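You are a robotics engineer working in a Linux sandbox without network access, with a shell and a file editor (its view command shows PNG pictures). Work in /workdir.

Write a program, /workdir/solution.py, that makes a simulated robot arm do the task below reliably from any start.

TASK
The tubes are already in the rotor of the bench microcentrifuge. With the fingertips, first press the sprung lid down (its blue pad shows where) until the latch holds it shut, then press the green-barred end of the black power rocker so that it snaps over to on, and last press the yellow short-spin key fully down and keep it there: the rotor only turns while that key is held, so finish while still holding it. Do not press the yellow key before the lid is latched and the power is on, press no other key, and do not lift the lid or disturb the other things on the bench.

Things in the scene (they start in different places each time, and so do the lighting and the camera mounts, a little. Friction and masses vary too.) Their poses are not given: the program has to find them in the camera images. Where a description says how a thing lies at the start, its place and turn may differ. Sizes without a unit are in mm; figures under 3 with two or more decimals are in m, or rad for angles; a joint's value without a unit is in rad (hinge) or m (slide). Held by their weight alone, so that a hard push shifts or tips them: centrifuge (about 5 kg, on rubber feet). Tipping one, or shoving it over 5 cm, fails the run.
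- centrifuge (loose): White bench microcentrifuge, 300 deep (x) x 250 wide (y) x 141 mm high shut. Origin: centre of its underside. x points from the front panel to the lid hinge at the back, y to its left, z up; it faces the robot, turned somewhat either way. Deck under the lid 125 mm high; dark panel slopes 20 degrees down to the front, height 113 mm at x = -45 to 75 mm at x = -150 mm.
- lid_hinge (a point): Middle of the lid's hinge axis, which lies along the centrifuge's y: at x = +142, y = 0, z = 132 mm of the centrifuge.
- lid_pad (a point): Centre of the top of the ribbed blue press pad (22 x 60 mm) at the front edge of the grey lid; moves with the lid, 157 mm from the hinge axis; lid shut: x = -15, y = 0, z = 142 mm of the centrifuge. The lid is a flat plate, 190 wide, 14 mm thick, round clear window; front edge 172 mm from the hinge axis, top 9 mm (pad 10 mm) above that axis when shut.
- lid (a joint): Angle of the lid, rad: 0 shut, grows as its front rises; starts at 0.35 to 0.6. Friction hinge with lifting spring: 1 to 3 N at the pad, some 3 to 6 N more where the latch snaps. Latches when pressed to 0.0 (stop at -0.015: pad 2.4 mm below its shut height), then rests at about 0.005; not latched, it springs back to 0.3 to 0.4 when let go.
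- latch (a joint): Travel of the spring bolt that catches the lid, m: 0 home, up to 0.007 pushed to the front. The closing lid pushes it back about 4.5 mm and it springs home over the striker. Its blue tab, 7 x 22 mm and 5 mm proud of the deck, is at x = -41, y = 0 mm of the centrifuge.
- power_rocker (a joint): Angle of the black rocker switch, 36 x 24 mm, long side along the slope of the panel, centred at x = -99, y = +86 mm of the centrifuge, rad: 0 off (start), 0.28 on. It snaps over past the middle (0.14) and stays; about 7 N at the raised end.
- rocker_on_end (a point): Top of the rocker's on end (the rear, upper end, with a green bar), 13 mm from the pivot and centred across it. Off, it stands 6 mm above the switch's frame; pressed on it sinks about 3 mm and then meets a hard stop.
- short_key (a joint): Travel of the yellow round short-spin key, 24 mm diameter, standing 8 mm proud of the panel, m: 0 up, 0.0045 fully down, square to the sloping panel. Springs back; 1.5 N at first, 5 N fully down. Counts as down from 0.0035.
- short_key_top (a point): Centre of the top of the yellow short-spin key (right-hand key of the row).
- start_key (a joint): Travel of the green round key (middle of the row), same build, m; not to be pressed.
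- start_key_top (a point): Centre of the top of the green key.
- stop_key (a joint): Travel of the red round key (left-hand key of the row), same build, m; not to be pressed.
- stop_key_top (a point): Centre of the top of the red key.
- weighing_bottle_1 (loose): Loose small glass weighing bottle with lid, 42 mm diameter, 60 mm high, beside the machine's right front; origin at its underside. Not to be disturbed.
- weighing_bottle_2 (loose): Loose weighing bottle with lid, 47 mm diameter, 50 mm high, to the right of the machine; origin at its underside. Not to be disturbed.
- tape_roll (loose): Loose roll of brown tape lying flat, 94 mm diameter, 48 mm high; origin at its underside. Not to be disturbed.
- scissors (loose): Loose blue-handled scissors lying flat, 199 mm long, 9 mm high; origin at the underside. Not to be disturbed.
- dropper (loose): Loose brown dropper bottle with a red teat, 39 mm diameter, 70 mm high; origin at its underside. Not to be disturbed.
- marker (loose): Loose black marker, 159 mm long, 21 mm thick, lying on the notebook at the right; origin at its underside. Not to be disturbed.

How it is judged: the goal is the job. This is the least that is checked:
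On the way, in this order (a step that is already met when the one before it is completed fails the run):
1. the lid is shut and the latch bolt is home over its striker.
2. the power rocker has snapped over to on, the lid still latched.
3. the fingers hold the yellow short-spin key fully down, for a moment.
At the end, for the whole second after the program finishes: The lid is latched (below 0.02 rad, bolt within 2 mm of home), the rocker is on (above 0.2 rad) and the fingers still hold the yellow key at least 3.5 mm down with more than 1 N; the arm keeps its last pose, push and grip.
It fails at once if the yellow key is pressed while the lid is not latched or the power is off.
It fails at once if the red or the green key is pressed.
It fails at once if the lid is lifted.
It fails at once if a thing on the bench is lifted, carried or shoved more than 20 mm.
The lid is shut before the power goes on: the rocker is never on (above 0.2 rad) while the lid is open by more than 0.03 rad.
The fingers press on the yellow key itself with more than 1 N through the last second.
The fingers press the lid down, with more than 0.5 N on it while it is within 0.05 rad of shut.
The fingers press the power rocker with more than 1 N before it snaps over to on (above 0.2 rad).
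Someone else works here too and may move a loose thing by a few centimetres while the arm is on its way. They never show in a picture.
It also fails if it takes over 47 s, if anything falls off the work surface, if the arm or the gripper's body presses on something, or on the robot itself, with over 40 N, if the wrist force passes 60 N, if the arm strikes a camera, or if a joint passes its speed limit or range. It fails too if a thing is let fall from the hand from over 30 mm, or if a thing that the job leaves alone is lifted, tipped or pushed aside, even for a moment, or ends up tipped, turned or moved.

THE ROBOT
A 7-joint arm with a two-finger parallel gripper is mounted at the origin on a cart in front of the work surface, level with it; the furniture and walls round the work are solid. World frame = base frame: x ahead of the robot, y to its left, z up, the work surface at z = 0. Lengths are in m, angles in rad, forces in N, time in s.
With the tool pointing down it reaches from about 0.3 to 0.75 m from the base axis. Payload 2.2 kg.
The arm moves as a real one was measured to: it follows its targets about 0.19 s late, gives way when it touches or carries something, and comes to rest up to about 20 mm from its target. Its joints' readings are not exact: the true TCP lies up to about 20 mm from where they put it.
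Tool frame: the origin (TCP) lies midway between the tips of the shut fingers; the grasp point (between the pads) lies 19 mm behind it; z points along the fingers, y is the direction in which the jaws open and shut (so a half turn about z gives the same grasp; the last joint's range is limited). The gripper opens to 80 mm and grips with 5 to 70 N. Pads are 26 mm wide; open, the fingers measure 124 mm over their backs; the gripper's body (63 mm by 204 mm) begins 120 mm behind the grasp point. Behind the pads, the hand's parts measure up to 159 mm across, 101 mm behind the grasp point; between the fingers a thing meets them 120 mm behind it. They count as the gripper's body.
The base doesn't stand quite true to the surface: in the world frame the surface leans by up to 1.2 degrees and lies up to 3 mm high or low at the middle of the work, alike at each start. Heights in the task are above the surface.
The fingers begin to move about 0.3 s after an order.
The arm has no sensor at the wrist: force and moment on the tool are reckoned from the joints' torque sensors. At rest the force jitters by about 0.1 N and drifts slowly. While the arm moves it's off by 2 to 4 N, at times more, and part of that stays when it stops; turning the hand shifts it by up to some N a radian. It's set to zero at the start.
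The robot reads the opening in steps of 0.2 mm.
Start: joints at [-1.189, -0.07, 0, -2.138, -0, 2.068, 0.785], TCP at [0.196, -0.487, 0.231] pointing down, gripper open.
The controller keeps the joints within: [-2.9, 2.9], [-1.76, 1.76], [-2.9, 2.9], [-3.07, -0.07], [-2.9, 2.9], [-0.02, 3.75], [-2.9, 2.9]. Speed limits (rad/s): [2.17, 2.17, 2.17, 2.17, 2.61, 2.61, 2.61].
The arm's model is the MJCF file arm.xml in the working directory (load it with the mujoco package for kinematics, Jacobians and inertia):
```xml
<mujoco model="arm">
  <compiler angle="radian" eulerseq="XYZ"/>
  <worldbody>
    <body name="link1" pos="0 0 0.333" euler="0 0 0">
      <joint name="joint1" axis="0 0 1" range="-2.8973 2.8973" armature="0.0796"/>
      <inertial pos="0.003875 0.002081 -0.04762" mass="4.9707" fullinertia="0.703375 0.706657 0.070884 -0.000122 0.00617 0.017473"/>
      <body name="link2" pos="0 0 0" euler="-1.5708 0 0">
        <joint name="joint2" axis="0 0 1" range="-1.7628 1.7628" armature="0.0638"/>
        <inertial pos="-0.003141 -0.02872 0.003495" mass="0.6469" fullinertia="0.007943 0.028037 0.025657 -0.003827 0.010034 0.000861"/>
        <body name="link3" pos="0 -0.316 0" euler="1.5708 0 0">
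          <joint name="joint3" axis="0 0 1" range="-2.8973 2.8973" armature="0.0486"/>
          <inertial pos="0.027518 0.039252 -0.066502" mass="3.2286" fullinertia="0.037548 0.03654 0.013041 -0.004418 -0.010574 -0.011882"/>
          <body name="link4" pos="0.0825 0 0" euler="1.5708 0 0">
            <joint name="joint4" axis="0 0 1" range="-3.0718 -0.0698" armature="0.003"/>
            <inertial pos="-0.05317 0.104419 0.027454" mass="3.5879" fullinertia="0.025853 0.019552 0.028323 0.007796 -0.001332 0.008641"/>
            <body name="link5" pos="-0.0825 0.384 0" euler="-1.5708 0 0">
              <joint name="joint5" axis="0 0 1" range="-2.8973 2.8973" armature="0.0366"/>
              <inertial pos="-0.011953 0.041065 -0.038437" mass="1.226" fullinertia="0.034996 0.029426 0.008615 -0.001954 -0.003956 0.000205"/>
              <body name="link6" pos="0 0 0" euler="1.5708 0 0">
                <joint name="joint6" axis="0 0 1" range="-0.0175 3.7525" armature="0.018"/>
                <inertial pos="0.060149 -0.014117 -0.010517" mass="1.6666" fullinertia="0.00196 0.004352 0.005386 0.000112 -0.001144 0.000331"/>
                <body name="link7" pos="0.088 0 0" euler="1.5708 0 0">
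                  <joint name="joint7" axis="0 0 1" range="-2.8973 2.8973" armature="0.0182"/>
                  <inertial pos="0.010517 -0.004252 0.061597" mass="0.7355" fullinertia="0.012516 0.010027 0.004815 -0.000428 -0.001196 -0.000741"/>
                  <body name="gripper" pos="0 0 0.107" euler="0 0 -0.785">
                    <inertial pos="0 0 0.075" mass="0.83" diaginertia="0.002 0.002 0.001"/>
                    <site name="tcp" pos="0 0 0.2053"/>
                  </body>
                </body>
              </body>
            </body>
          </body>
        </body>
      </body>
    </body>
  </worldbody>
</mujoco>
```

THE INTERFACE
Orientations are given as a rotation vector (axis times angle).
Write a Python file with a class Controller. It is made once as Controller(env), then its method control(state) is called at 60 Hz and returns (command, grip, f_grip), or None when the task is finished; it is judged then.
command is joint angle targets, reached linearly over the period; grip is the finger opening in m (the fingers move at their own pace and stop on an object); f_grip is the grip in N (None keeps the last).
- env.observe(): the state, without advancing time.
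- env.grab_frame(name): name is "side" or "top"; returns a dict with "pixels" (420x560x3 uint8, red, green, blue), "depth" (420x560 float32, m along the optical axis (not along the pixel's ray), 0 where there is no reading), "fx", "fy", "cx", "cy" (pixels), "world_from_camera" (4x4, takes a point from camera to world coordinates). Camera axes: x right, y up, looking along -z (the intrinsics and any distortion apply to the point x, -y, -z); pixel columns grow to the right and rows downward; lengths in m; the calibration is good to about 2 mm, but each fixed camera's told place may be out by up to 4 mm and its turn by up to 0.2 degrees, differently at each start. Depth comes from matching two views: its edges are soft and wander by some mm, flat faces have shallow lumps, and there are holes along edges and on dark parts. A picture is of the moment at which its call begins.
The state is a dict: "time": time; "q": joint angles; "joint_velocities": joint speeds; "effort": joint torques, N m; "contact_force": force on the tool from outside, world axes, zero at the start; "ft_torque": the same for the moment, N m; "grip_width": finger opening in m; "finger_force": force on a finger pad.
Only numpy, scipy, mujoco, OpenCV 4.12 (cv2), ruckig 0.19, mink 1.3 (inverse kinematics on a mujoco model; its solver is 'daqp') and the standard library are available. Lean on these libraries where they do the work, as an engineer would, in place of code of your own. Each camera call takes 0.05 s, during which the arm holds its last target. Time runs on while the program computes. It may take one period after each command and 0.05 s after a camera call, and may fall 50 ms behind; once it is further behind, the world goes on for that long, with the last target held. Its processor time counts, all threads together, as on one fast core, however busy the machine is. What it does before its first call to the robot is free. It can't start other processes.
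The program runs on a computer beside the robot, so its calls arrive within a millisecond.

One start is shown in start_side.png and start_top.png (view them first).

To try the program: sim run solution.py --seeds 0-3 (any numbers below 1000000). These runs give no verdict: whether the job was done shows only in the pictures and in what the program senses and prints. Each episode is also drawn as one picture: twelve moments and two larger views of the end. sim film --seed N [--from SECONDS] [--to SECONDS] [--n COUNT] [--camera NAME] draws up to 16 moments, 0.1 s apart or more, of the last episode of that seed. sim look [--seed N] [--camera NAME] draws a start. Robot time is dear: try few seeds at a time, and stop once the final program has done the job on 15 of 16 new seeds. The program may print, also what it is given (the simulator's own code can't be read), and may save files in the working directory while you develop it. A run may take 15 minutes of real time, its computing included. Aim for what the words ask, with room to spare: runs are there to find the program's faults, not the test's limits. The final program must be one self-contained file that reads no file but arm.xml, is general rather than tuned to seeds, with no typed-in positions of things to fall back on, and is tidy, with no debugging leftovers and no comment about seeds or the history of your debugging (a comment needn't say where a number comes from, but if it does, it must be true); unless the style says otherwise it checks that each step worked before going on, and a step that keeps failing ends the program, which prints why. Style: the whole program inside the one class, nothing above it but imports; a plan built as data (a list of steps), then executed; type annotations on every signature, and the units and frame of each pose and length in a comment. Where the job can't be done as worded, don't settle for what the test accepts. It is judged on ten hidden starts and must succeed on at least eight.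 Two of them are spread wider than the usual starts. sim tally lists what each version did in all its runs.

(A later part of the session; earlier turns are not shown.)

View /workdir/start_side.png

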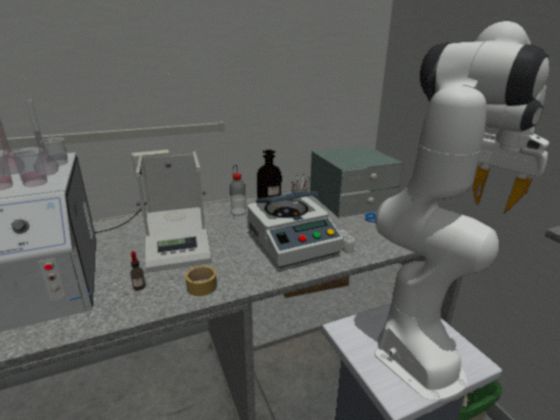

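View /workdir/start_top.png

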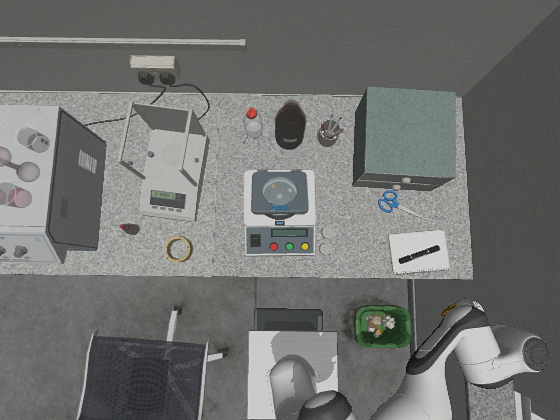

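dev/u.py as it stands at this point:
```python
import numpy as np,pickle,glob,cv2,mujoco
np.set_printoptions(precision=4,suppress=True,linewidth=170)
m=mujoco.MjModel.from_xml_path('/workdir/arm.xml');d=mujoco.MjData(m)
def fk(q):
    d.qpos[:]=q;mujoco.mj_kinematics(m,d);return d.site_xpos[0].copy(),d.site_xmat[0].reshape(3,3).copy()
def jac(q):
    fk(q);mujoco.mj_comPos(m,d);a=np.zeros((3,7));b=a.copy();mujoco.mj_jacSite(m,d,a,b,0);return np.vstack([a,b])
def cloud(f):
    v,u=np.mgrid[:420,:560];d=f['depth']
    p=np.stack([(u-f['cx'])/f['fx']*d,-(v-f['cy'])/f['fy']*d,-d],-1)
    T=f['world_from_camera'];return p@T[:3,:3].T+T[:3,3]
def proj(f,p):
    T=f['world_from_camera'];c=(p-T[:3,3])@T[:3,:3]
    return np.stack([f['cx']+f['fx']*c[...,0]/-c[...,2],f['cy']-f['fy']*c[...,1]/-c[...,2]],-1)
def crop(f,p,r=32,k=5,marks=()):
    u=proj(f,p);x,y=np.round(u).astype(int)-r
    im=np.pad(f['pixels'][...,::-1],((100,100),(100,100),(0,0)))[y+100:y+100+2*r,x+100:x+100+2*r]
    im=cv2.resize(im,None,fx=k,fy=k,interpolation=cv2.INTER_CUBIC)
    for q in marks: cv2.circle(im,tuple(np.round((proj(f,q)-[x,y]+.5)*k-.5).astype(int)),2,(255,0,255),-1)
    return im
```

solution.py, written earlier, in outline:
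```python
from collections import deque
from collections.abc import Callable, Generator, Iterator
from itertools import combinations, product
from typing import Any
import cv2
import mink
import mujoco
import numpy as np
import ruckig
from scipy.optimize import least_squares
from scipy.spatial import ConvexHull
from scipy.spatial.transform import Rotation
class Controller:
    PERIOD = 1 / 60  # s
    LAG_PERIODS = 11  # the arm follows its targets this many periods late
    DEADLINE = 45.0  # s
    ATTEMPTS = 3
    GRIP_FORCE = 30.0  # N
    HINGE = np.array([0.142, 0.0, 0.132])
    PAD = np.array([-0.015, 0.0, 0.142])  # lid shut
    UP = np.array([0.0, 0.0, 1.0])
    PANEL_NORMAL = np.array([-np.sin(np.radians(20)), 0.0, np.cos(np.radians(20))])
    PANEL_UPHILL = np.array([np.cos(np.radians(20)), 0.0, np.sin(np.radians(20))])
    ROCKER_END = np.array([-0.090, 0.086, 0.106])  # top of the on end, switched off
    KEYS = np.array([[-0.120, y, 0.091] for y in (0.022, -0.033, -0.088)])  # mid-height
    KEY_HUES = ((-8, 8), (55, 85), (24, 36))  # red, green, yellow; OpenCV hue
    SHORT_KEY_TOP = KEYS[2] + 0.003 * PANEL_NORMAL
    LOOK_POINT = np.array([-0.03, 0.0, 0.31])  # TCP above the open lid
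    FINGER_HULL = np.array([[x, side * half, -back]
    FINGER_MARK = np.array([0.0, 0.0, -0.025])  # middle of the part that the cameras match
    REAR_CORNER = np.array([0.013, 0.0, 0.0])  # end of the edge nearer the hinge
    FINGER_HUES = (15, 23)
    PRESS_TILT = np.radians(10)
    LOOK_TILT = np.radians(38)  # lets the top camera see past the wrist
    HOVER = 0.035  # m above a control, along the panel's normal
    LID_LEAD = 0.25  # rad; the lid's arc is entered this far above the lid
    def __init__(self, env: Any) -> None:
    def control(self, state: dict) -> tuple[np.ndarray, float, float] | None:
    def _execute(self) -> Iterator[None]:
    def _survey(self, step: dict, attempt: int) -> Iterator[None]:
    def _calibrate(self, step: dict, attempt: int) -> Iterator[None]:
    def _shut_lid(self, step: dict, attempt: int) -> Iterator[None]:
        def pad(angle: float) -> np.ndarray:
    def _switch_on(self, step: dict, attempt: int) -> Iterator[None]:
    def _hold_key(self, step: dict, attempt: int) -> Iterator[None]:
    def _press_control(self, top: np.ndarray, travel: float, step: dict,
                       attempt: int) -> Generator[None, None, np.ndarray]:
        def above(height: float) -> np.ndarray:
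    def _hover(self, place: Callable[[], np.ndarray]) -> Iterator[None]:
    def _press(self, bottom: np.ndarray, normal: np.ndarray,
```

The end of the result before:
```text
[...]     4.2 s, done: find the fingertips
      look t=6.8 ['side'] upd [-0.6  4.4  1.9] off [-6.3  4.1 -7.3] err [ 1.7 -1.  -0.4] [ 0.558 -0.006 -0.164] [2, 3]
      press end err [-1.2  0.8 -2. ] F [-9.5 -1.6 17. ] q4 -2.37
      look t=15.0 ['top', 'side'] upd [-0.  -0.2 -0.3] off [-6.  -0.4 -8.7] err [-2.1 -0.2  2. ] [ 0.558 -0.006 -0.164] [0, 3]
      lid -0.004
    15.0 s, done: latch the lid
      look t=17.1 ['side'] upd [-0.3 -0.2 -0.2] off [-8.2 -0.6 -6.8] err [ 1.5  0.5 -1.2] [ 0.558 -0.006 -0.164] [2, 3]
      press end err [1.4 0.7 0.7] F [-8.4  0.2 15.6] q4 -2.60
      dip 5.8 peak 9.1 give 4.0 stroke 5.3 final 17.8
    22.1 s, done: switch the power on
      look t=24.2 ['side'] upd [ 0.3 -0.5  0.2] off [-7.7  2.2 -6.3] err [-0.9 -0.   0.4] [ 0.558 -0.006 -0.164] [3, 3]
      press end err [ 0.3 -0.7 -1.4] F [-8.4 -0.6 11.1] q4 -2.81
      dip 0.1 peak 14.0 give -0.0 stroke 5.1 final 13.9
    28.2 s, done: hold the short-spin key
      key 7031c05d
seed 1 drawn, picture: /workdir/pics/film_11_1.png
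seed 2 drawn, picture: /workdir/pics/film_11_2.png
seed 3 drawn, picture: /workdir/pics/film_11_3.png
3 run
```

```bash
cd /workdir; cat > dev/v7.py <<'E'
from u import *
import sys;sys.path.insert(0,'.')
from solution import Controller
rows=[]
for key in sys.argv[1:]:
    log,sh,ev=pickle.load(open(f'data/run_{key}.pkl','rb'))
    class E:
        def observe(s): return cur['state']
        def grab_frame(s,c): return cur['f']
    cur=sh[0];c=Controller(E());ims=[]
    for cur in sh[2:]:
        c.state=cur['state'];f=c._frame(cur['cam']);a=c._tip()[0];ok=c._sight_fingers(f);p,R=c._tip()
        o=c._finger_outline(f,c._project(f,p+R@c.FINGER_MARK))
        if not ok and cur['cam']=='top': continue
        print(key,cur['cam'],round(cur['state']['time'],1),ok,((p-a)*1e3).round(1))
        k=6;r=20;u=proj(f,p-.02*R[:,2]);xy=np.round(u).astype(int)-r
        im=cv2.convertScaleAbs(crop(f,p-.02*R[:,2],r,k),alpha=1.8 if cur['cam']=='side' else 1)
        for q in o: cv2.circle(im,tuple(np.round((q-xy+.5)*k-.5).astype(int)),1,(255,255,0),-1)
        H=cv2.convexHull(np.round((proj(f,p+c.FINGER_HULL@R.T)-xy+.5)*k-.5).astype('i4'));cv2.polylines(im,[H],True,(255,0,255) if ok else (0,0,255),1)
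        ims.append(im)
    print(c.joint_error,[round((fk(log[np.searchsorted([l['time'] for l in log],t1)]['q']+c.joint_error)[0]-b)@n*1e3,1) for t0,t1,b,n in ev])
    rows.append(np.hstack((ims+[ims[0]*0]*8)[:8]))
cv2.imwrite('/tmp/a.png',np.vstack(rows))
E
python dev/v7.py 70105aad 6f587ad0 6f8ecebf 7031c05d
```

View /tmp/a.png

```text
70105aad top 3.5 True [-2.8  7.  -3.7]
70105aad side 3.5 True [-0.3 -0.8 -0.7]
70105aad side 5.4 True [ 1.5  3.3 -4.1]
70105aad side 6.4 True [ 0.2  0.5 -0.3]
70105aad side 7.2 True [ 0.1  0.4 -0.2]
70105aad top 15.0 True [-0.5 -0.  -0. ]
70105aad side 15.1 True [ 0.1 -0.5  0.6]
70105aad top 15.1 True [-0.2  0.2  0. ]
70105aad side 17.1 True [-0.3 -0.7  0.5]
70105aad side 21.7 True [-0.3 -0.4  0.4]
70105aad side 23.8 True [ 0.  -0.1  0.2]
70105aad side 27.5 True [ 0.  -0.   0.1]
70105aad side 27.8 False [0. 0. 0.]
70105aad side 28.1 False [0. 0. 0.]
70105aad side 28.4 False [0. 0. 0.]
[-0.0038  0.0054  0.0144 -0.0039  0.0249 -0.0031  0.    ] [np.float64(-7.3), np.float64(-2.7), np.float64(-4.1)]
6f587ad0 top 4.2 True [ -7.5  11.2 -11.1]
6f587ad0 side 4.2 True [-0.8 -0.6  6.4]
6f587ad0 side 6.8 True [ 1.5  3.9 -5.3]
6f587ad0 side 8.0 True [ 0.2  0.4 -1. ]
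6f587ad0 top 16.1 True [-0.7  0.3  0.1]
6f587ad0 side 16.1 True [-0.  -0.5  0.8]
6f587ad0 top 16.1 True [-0.3  0.2  0.1]
6f587ad0 side 18.4 True [ 0.1 -0.4  0.5]
6f587ad0 side 25.9 True [-0.1 -0.1  0.3]
[ 0.0049 -0.0064  0.0153 -0.0179  0.0179 -0.0021  0.    ] [np.float64(-4.6), np.float64(-3.2), np.float64(-4.1)]
6f8ecebf top 4.0 True [-1.8  7.4 -3.3]
6f8ecebf side 4.1 True [-0.2 -1.1 -3.8]
6f8ecebf side 6.7 True [-0.1  1.5  2. ]
6f8ecebf top 14.4 True [-0.2  0.1  0. ]
6f8ecebf side 14.5 True [-0.1 -0.3 -0.4]
6f8ecebf top 14.5 True [-0.   0.1  0. ]
6f8ecebf side 16.7 True [-0.2 -0.3 -0.1]
6f8ecebf side 23.6 True [ 0.1  0.2 -0. ]
[ 0.0047  0.0035  0.0074 -0.0057  0.0084 -0.0035  0.    ] [np.float64(-1.8), np.float64(0.4), np.float64(-0.7)]
7031c05d top 4.1 True [-4.2 -0.1 -8. ]
7031c05d side 4.2 True [-0.2 -0.7 -1.8]
7031c05d side 6.8 True [-0.6  4.4  1.6]
7031c05d top 15.0 True [-0.1 -0.1 -0. ]
7031c05d side 15.0 True [-0.1 -0.2 -0.5]
7031c05d top 15.1 True [ 0. -0. -0.]
7031c05d side 17.1 True [-0.  -0.1 -0. ]
7031c05d side 24.2 True [ 0.1 -0.5  0.1]
[-0.0075  0.0027  0.0096 -0.0086  0.0134 -0.0094  0.    ] [np.float64(-2.3), np.float64(0.1), np.float64(-1.4)]
```

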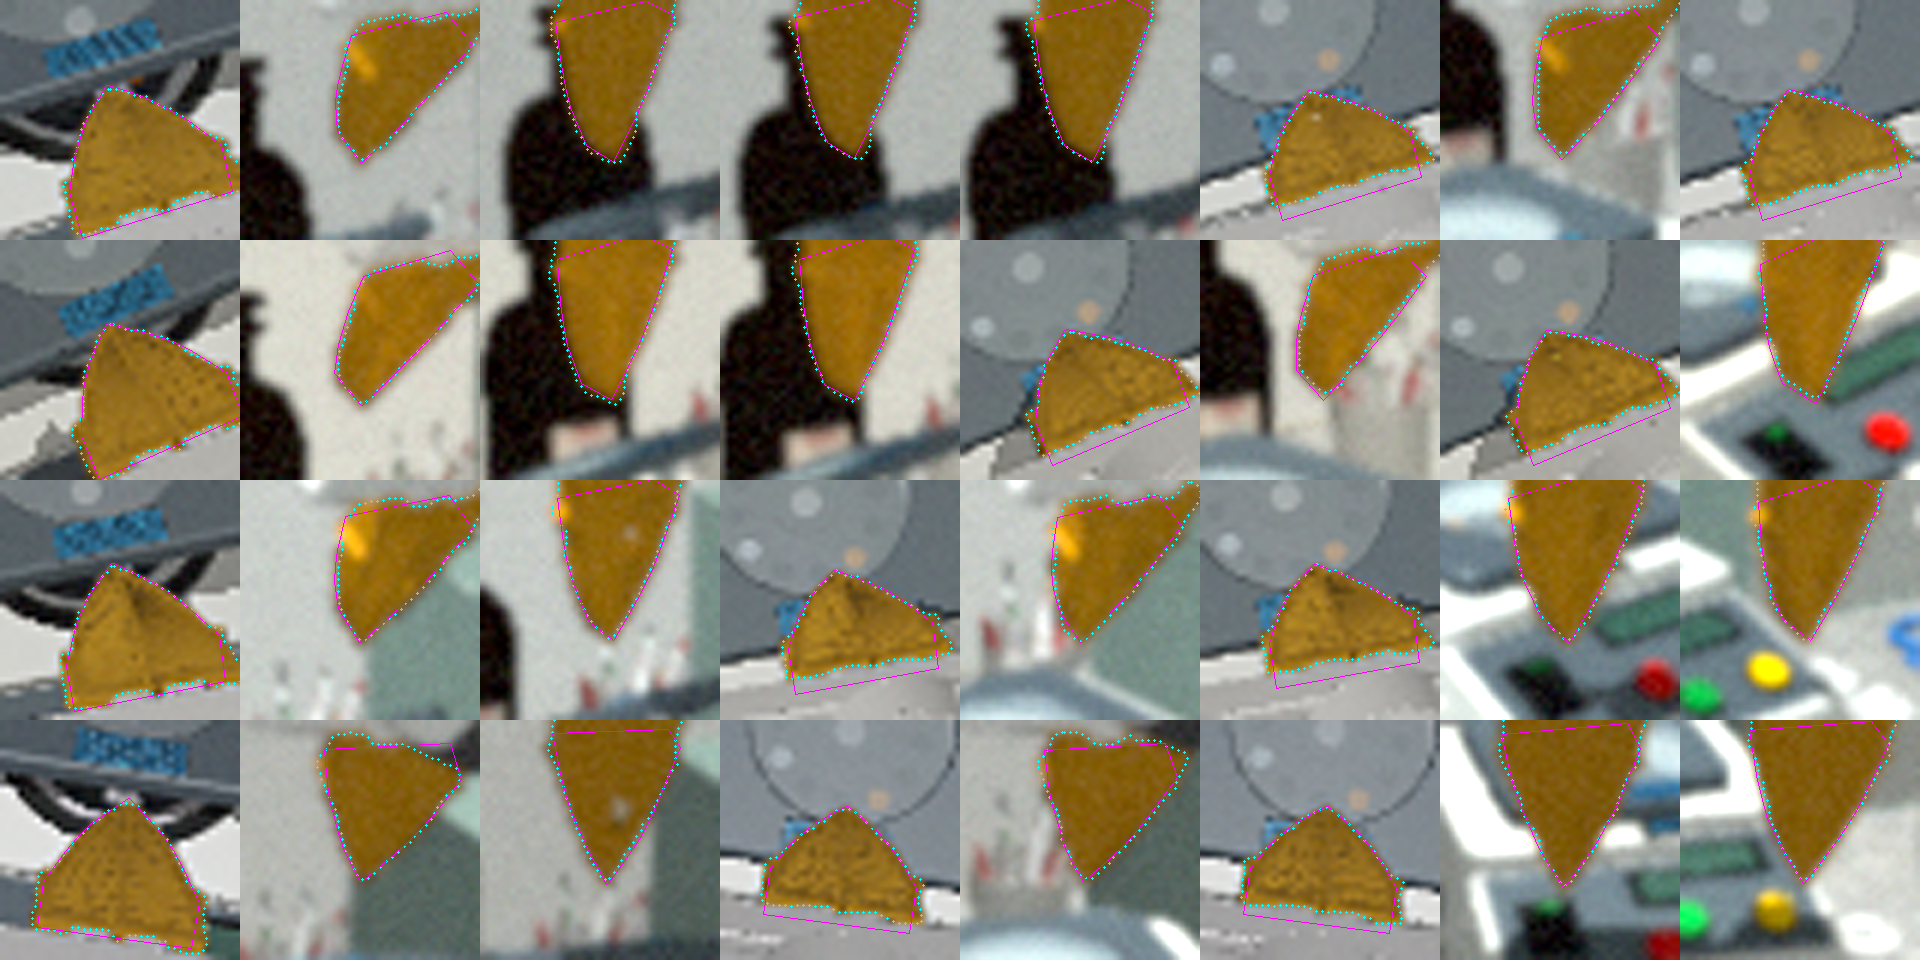

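```bash
cd /workdir; cat > dev/v8.py <<'E'
from u import *
import sys;sys.path.insert(0,'.')
from solution import Controller
from scipy.optimize import least_squares
from scipy.spatial import ConvexHull
for gam in (1,1.6,2.2):
  print('gamma',gam)
  for key in sys.argv[1:]:
    log,sh,ev=pickle.load(open(f'data/run_{key}.pkl','rb'))
    class E:
        def observe(s): return cur['state']
        def grab_frame(s,c): return cur['f']
    cur=sh[0];c=Controller(E());out=[]
    for cur in sh[2:]:
        if cur['state']['time']>ev[-1][0]: break
        c.state=cur['state'];f=c._frame(cur['cam'])
        px=f['pixels'].astype('f4');g=np.median(px[::8,::8].reshape(-1,3),0);px=(px*(g.mean()/g)).astype('f4')
        hi,lo=px.max(2),px.min(2);f['chroma']=((hi/75)**gam-(px[...,2]/75)**gam)*75
        a=c._tip()[0];ok=c._sight_fingers(f);p,R=c._tip()
        if not ok:
            if cur['cam']=='side': out.append('X')
            continue
        o=c._finger_outline(f,c._project(f,p+R@c.FINGER_MARK));t0=proj(f,p);ax=proj(f,p-.06*R[:,2])-t0;o=o[(o-t0)@ax/(ax@ax)<1]
        S=ConvexHull(proj(f,p+c.FINGER_HULL@R.T)).equations
        r=least_squares(lambda x:((o-x[:2])@S[:,:2].T+S[:,2]).max(1)-x[2],np.zeros(3),loss='cauchy',f_scale=.4)
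        out.append('%s dz%.1f fat%.2f rms%.2f'%(cur['cam'][0],(p-a)[2]*1e3,r.x[2],r.fun.std()))
    print(key,[float(round((fk(log[np.searchsorted([l['time'] for l in log],t1)]['q']+c.joint_error)[0]-b)@n*1e3,1)) if 0 else float(np.round((fk(log[np.searchsorted([l['time'] for l in log],t1)]['q']+c.joint_error)[0]-b)@n*1e3,1)) for t0,t1,b,n in ev],' | '.join(out))
E
python dev/v8.py 70105aad 6f587ad0 6f8ecebf 7031c05d
```

```text
gamma 1
70105aad [-7.5, -2.9, -4.3] t dz-3.7 fat0.60 rms0.27 | s dz-0.6 fat-0.38 rms0.19 | s dz-4.2 fat0.04 rms0.42 | s dz-0.5 fat0.05 rms0.39 | s dz-0.2 fat0.16 rms0.36 | t dz-0.0 fat1.15 rms0.23 | s dz0.6 fat-0.42 rms0.25 | t dz0.0 fat1.38 rms0.32 | s dz0.5 fat-0.08 rms0.25 | s dz0.5 fat-0.17 rms0.18 | s dz0.2 fat-0.03 rms0.14
6f587ad0 [-4.6, -3.2, -4.1] t dz-11.1 fat-0.20 rms0.38 | s dz6.4 fat-0.39 rms0.24 | s dz-5.4 fat0.31 rms0.30 | s dz-0.9 fat0.19 rms0.13 | t dz0.1 fat1.03 rms0.33 | s dz0.8 fat-0.34 rms0.24 | t dz0.1 fat1.17 rms0.36 | s dz0.5 fat-0.11 rms0.21 | s dz0.3 fat0.03 rms0.20
6f8ecebf [-1.7, 0.5, -0.6] t dz-3.5 fat0.56 rms0.31 | s dz-3.5 fat-0.31 rms0.23 | s dz1.9 fat-0.29 rms0.15 | t dz0.0 fat0.94 rms0.35 | s dz-0.5 fat-0.55 rms0.30 | t dz0.0 fat1.08 rms0.30 | s dz-0.1 fat0.09 rms0.18 | s dz0.0 fat0.02 rms0.19
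7031c05d [-2.4, 0.1, -1.4] t dz-8.0 fat-0.31 rms0.32 | s dz-1.9 fat0.48 rms0.24 | s dz1.6 fat-0.46 rms0.14 | t dz-0.0 fat1.51 rms0.30 | s dz-0.5 fat0.41 rms0.24 | t dz-0.0 fat1.21 rms0.34 | s dz-0.0 fat-0.43 rms0.19 | s dz0.1 fat-0.78 rms0.18
gamma 1.6
70105aad [-8.2, -3.3, -4.7] t dz-3.6 fat0.97 rms0.30 | s dz-2.6 fat-0.14 rms0.18 | s dz-2.1 fat0.25 rms0.20 | s dz0.0 fat0.19 rms0.19 | s dz0.1 fat0.19 rms0.18 | t dz-0.0 fat1.18 rms0.30 | s dz0.2 fat-0.08 rms0.13 | t dz0.0 fat1.19 rms0.35 | s dz0.3 fat0.23 rms0.17 | s dz0.3 fat0.05 rms0.15 | s dz0.1 fat0.14 rms0.14
6f587ad0 [-5.6, -3.8, -4.8] t dz-10.9 fat0.17 rms0.35 | s dz4.4 fat-0.14 rms0.20 | s dz-3.4 fat0.23 rms0.15 | s dz-0.6 fat0.26 rms0.12 | t dz0.0 fat0.68 rms0.37 | s dz0.5 fat0.03 rms0.22 | t dz0.0 fat0.64 rms0.36 | s dz0.3 fat0.17 rms0.15 | s dz0.1 fat0.26 rms0.18
6f8ecebf [-4.4, -1.5, -2.6] t dz-3.3 fat1.05 rms0.30 | s dz-4.9 fat-0.25 rms0.22 | s dz1.2 fat0.07 rms0.14 | t dz-0.0 fat1.21 rms0.33 | s dz-0.7 fat-0.51 rms0.27 | t dz-0.0 fat1.15 rms0.33 | s dz-0.1 fat0.29 rms0.15 | s dz-0.2 fat0.30 rms0.15
7031c05d [-4.8, -1.8, -3.0] t dz-7.5 fat0.20 rms0.35 | s dz-3.2 fat0.88 rms0.28 | s dz0.9 fat-0.23 rms0.12 | t dz-0.0 fat0.98 rms0.29 | s dz-0.5 fat0.44 rms0.24 | t dz-0.0 fat0.74 rms0.39 | s dz-0.2 fat-0.01 rms0.18 | s dz-0.2 fat0.17 rms0.11
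gamma 2.2
70105aad [-8.8, -3.6, -5.0] t dz-3.7 fat1.51 rms0.32 | s dz-4.4 fat-0.01 rms0.17 | s dz0.3 fat0.25 rms0.12 | s dz0.1 fat0.32 rms0.14 | s dz0.1 fat0.29 rms0.11 | t dz-0.1 fat0.92 rms0.37 | s dz-0.2 fat0.24 rms0.16 | t dz0.0 fat1.02 rms0.34 | s dz0.2 fat0.53 rms0.27 | s dz0.2 fat0.24 rms0.21 | s dz-0.1 fat0.28 rms0.20
6f587ad0 [-6.6, -4.5, -5.4] t dz-10.6 fat0.54 rms0.31 | s dz2.3 fat0.17 rms0.16 | s dz-1.7 fat0.23 rms0.12 | s dz-0.4 fat0.36 rms0.15 | t dz0.0 fat0.57 rms0.33 | s dz0.3 fat0.35 rms0.22 | t dz0.0 fat0.51 rms0.36 | s dz0.3 fat0.30 rms0.25 | s dz-0.1 fat0.33 rms0.16
6f8ecebf [-6.4, -2.9, -4.1] t dz-3.4 fat1.10 rms0.31 | s dz-5.8 fat-0.12 rms0.23 | s dz0.5 fat0.43 rms0.17 | t dz-0.0 fat1.42 rms0.33 | s dz-0.6 fat-0.50 rms0.33 | t dz-0.0 fat1.24 rms0.34 | s dz-0.1 fat0.42 rms0.22 | s dz-0.4 fat0.50 rms0.18
7031c05d [-6.9, -3.5, -4.3] t dz-6.9 fat0.82 rms0.35 | s dz-4.4 fat0.81 rms0.29 | s dz-0.0 fat-0.43 rms0.15 | t dz-0.0 fat1.08 rms0.33 | s dz-0.5 fat0.50 rms0.34 | t dz-0.0 fat0.50 rms0.38 | s dz-0.3 fat0.06 rms0.32 | s dz-0.4 fat1.37 rms0.23
```

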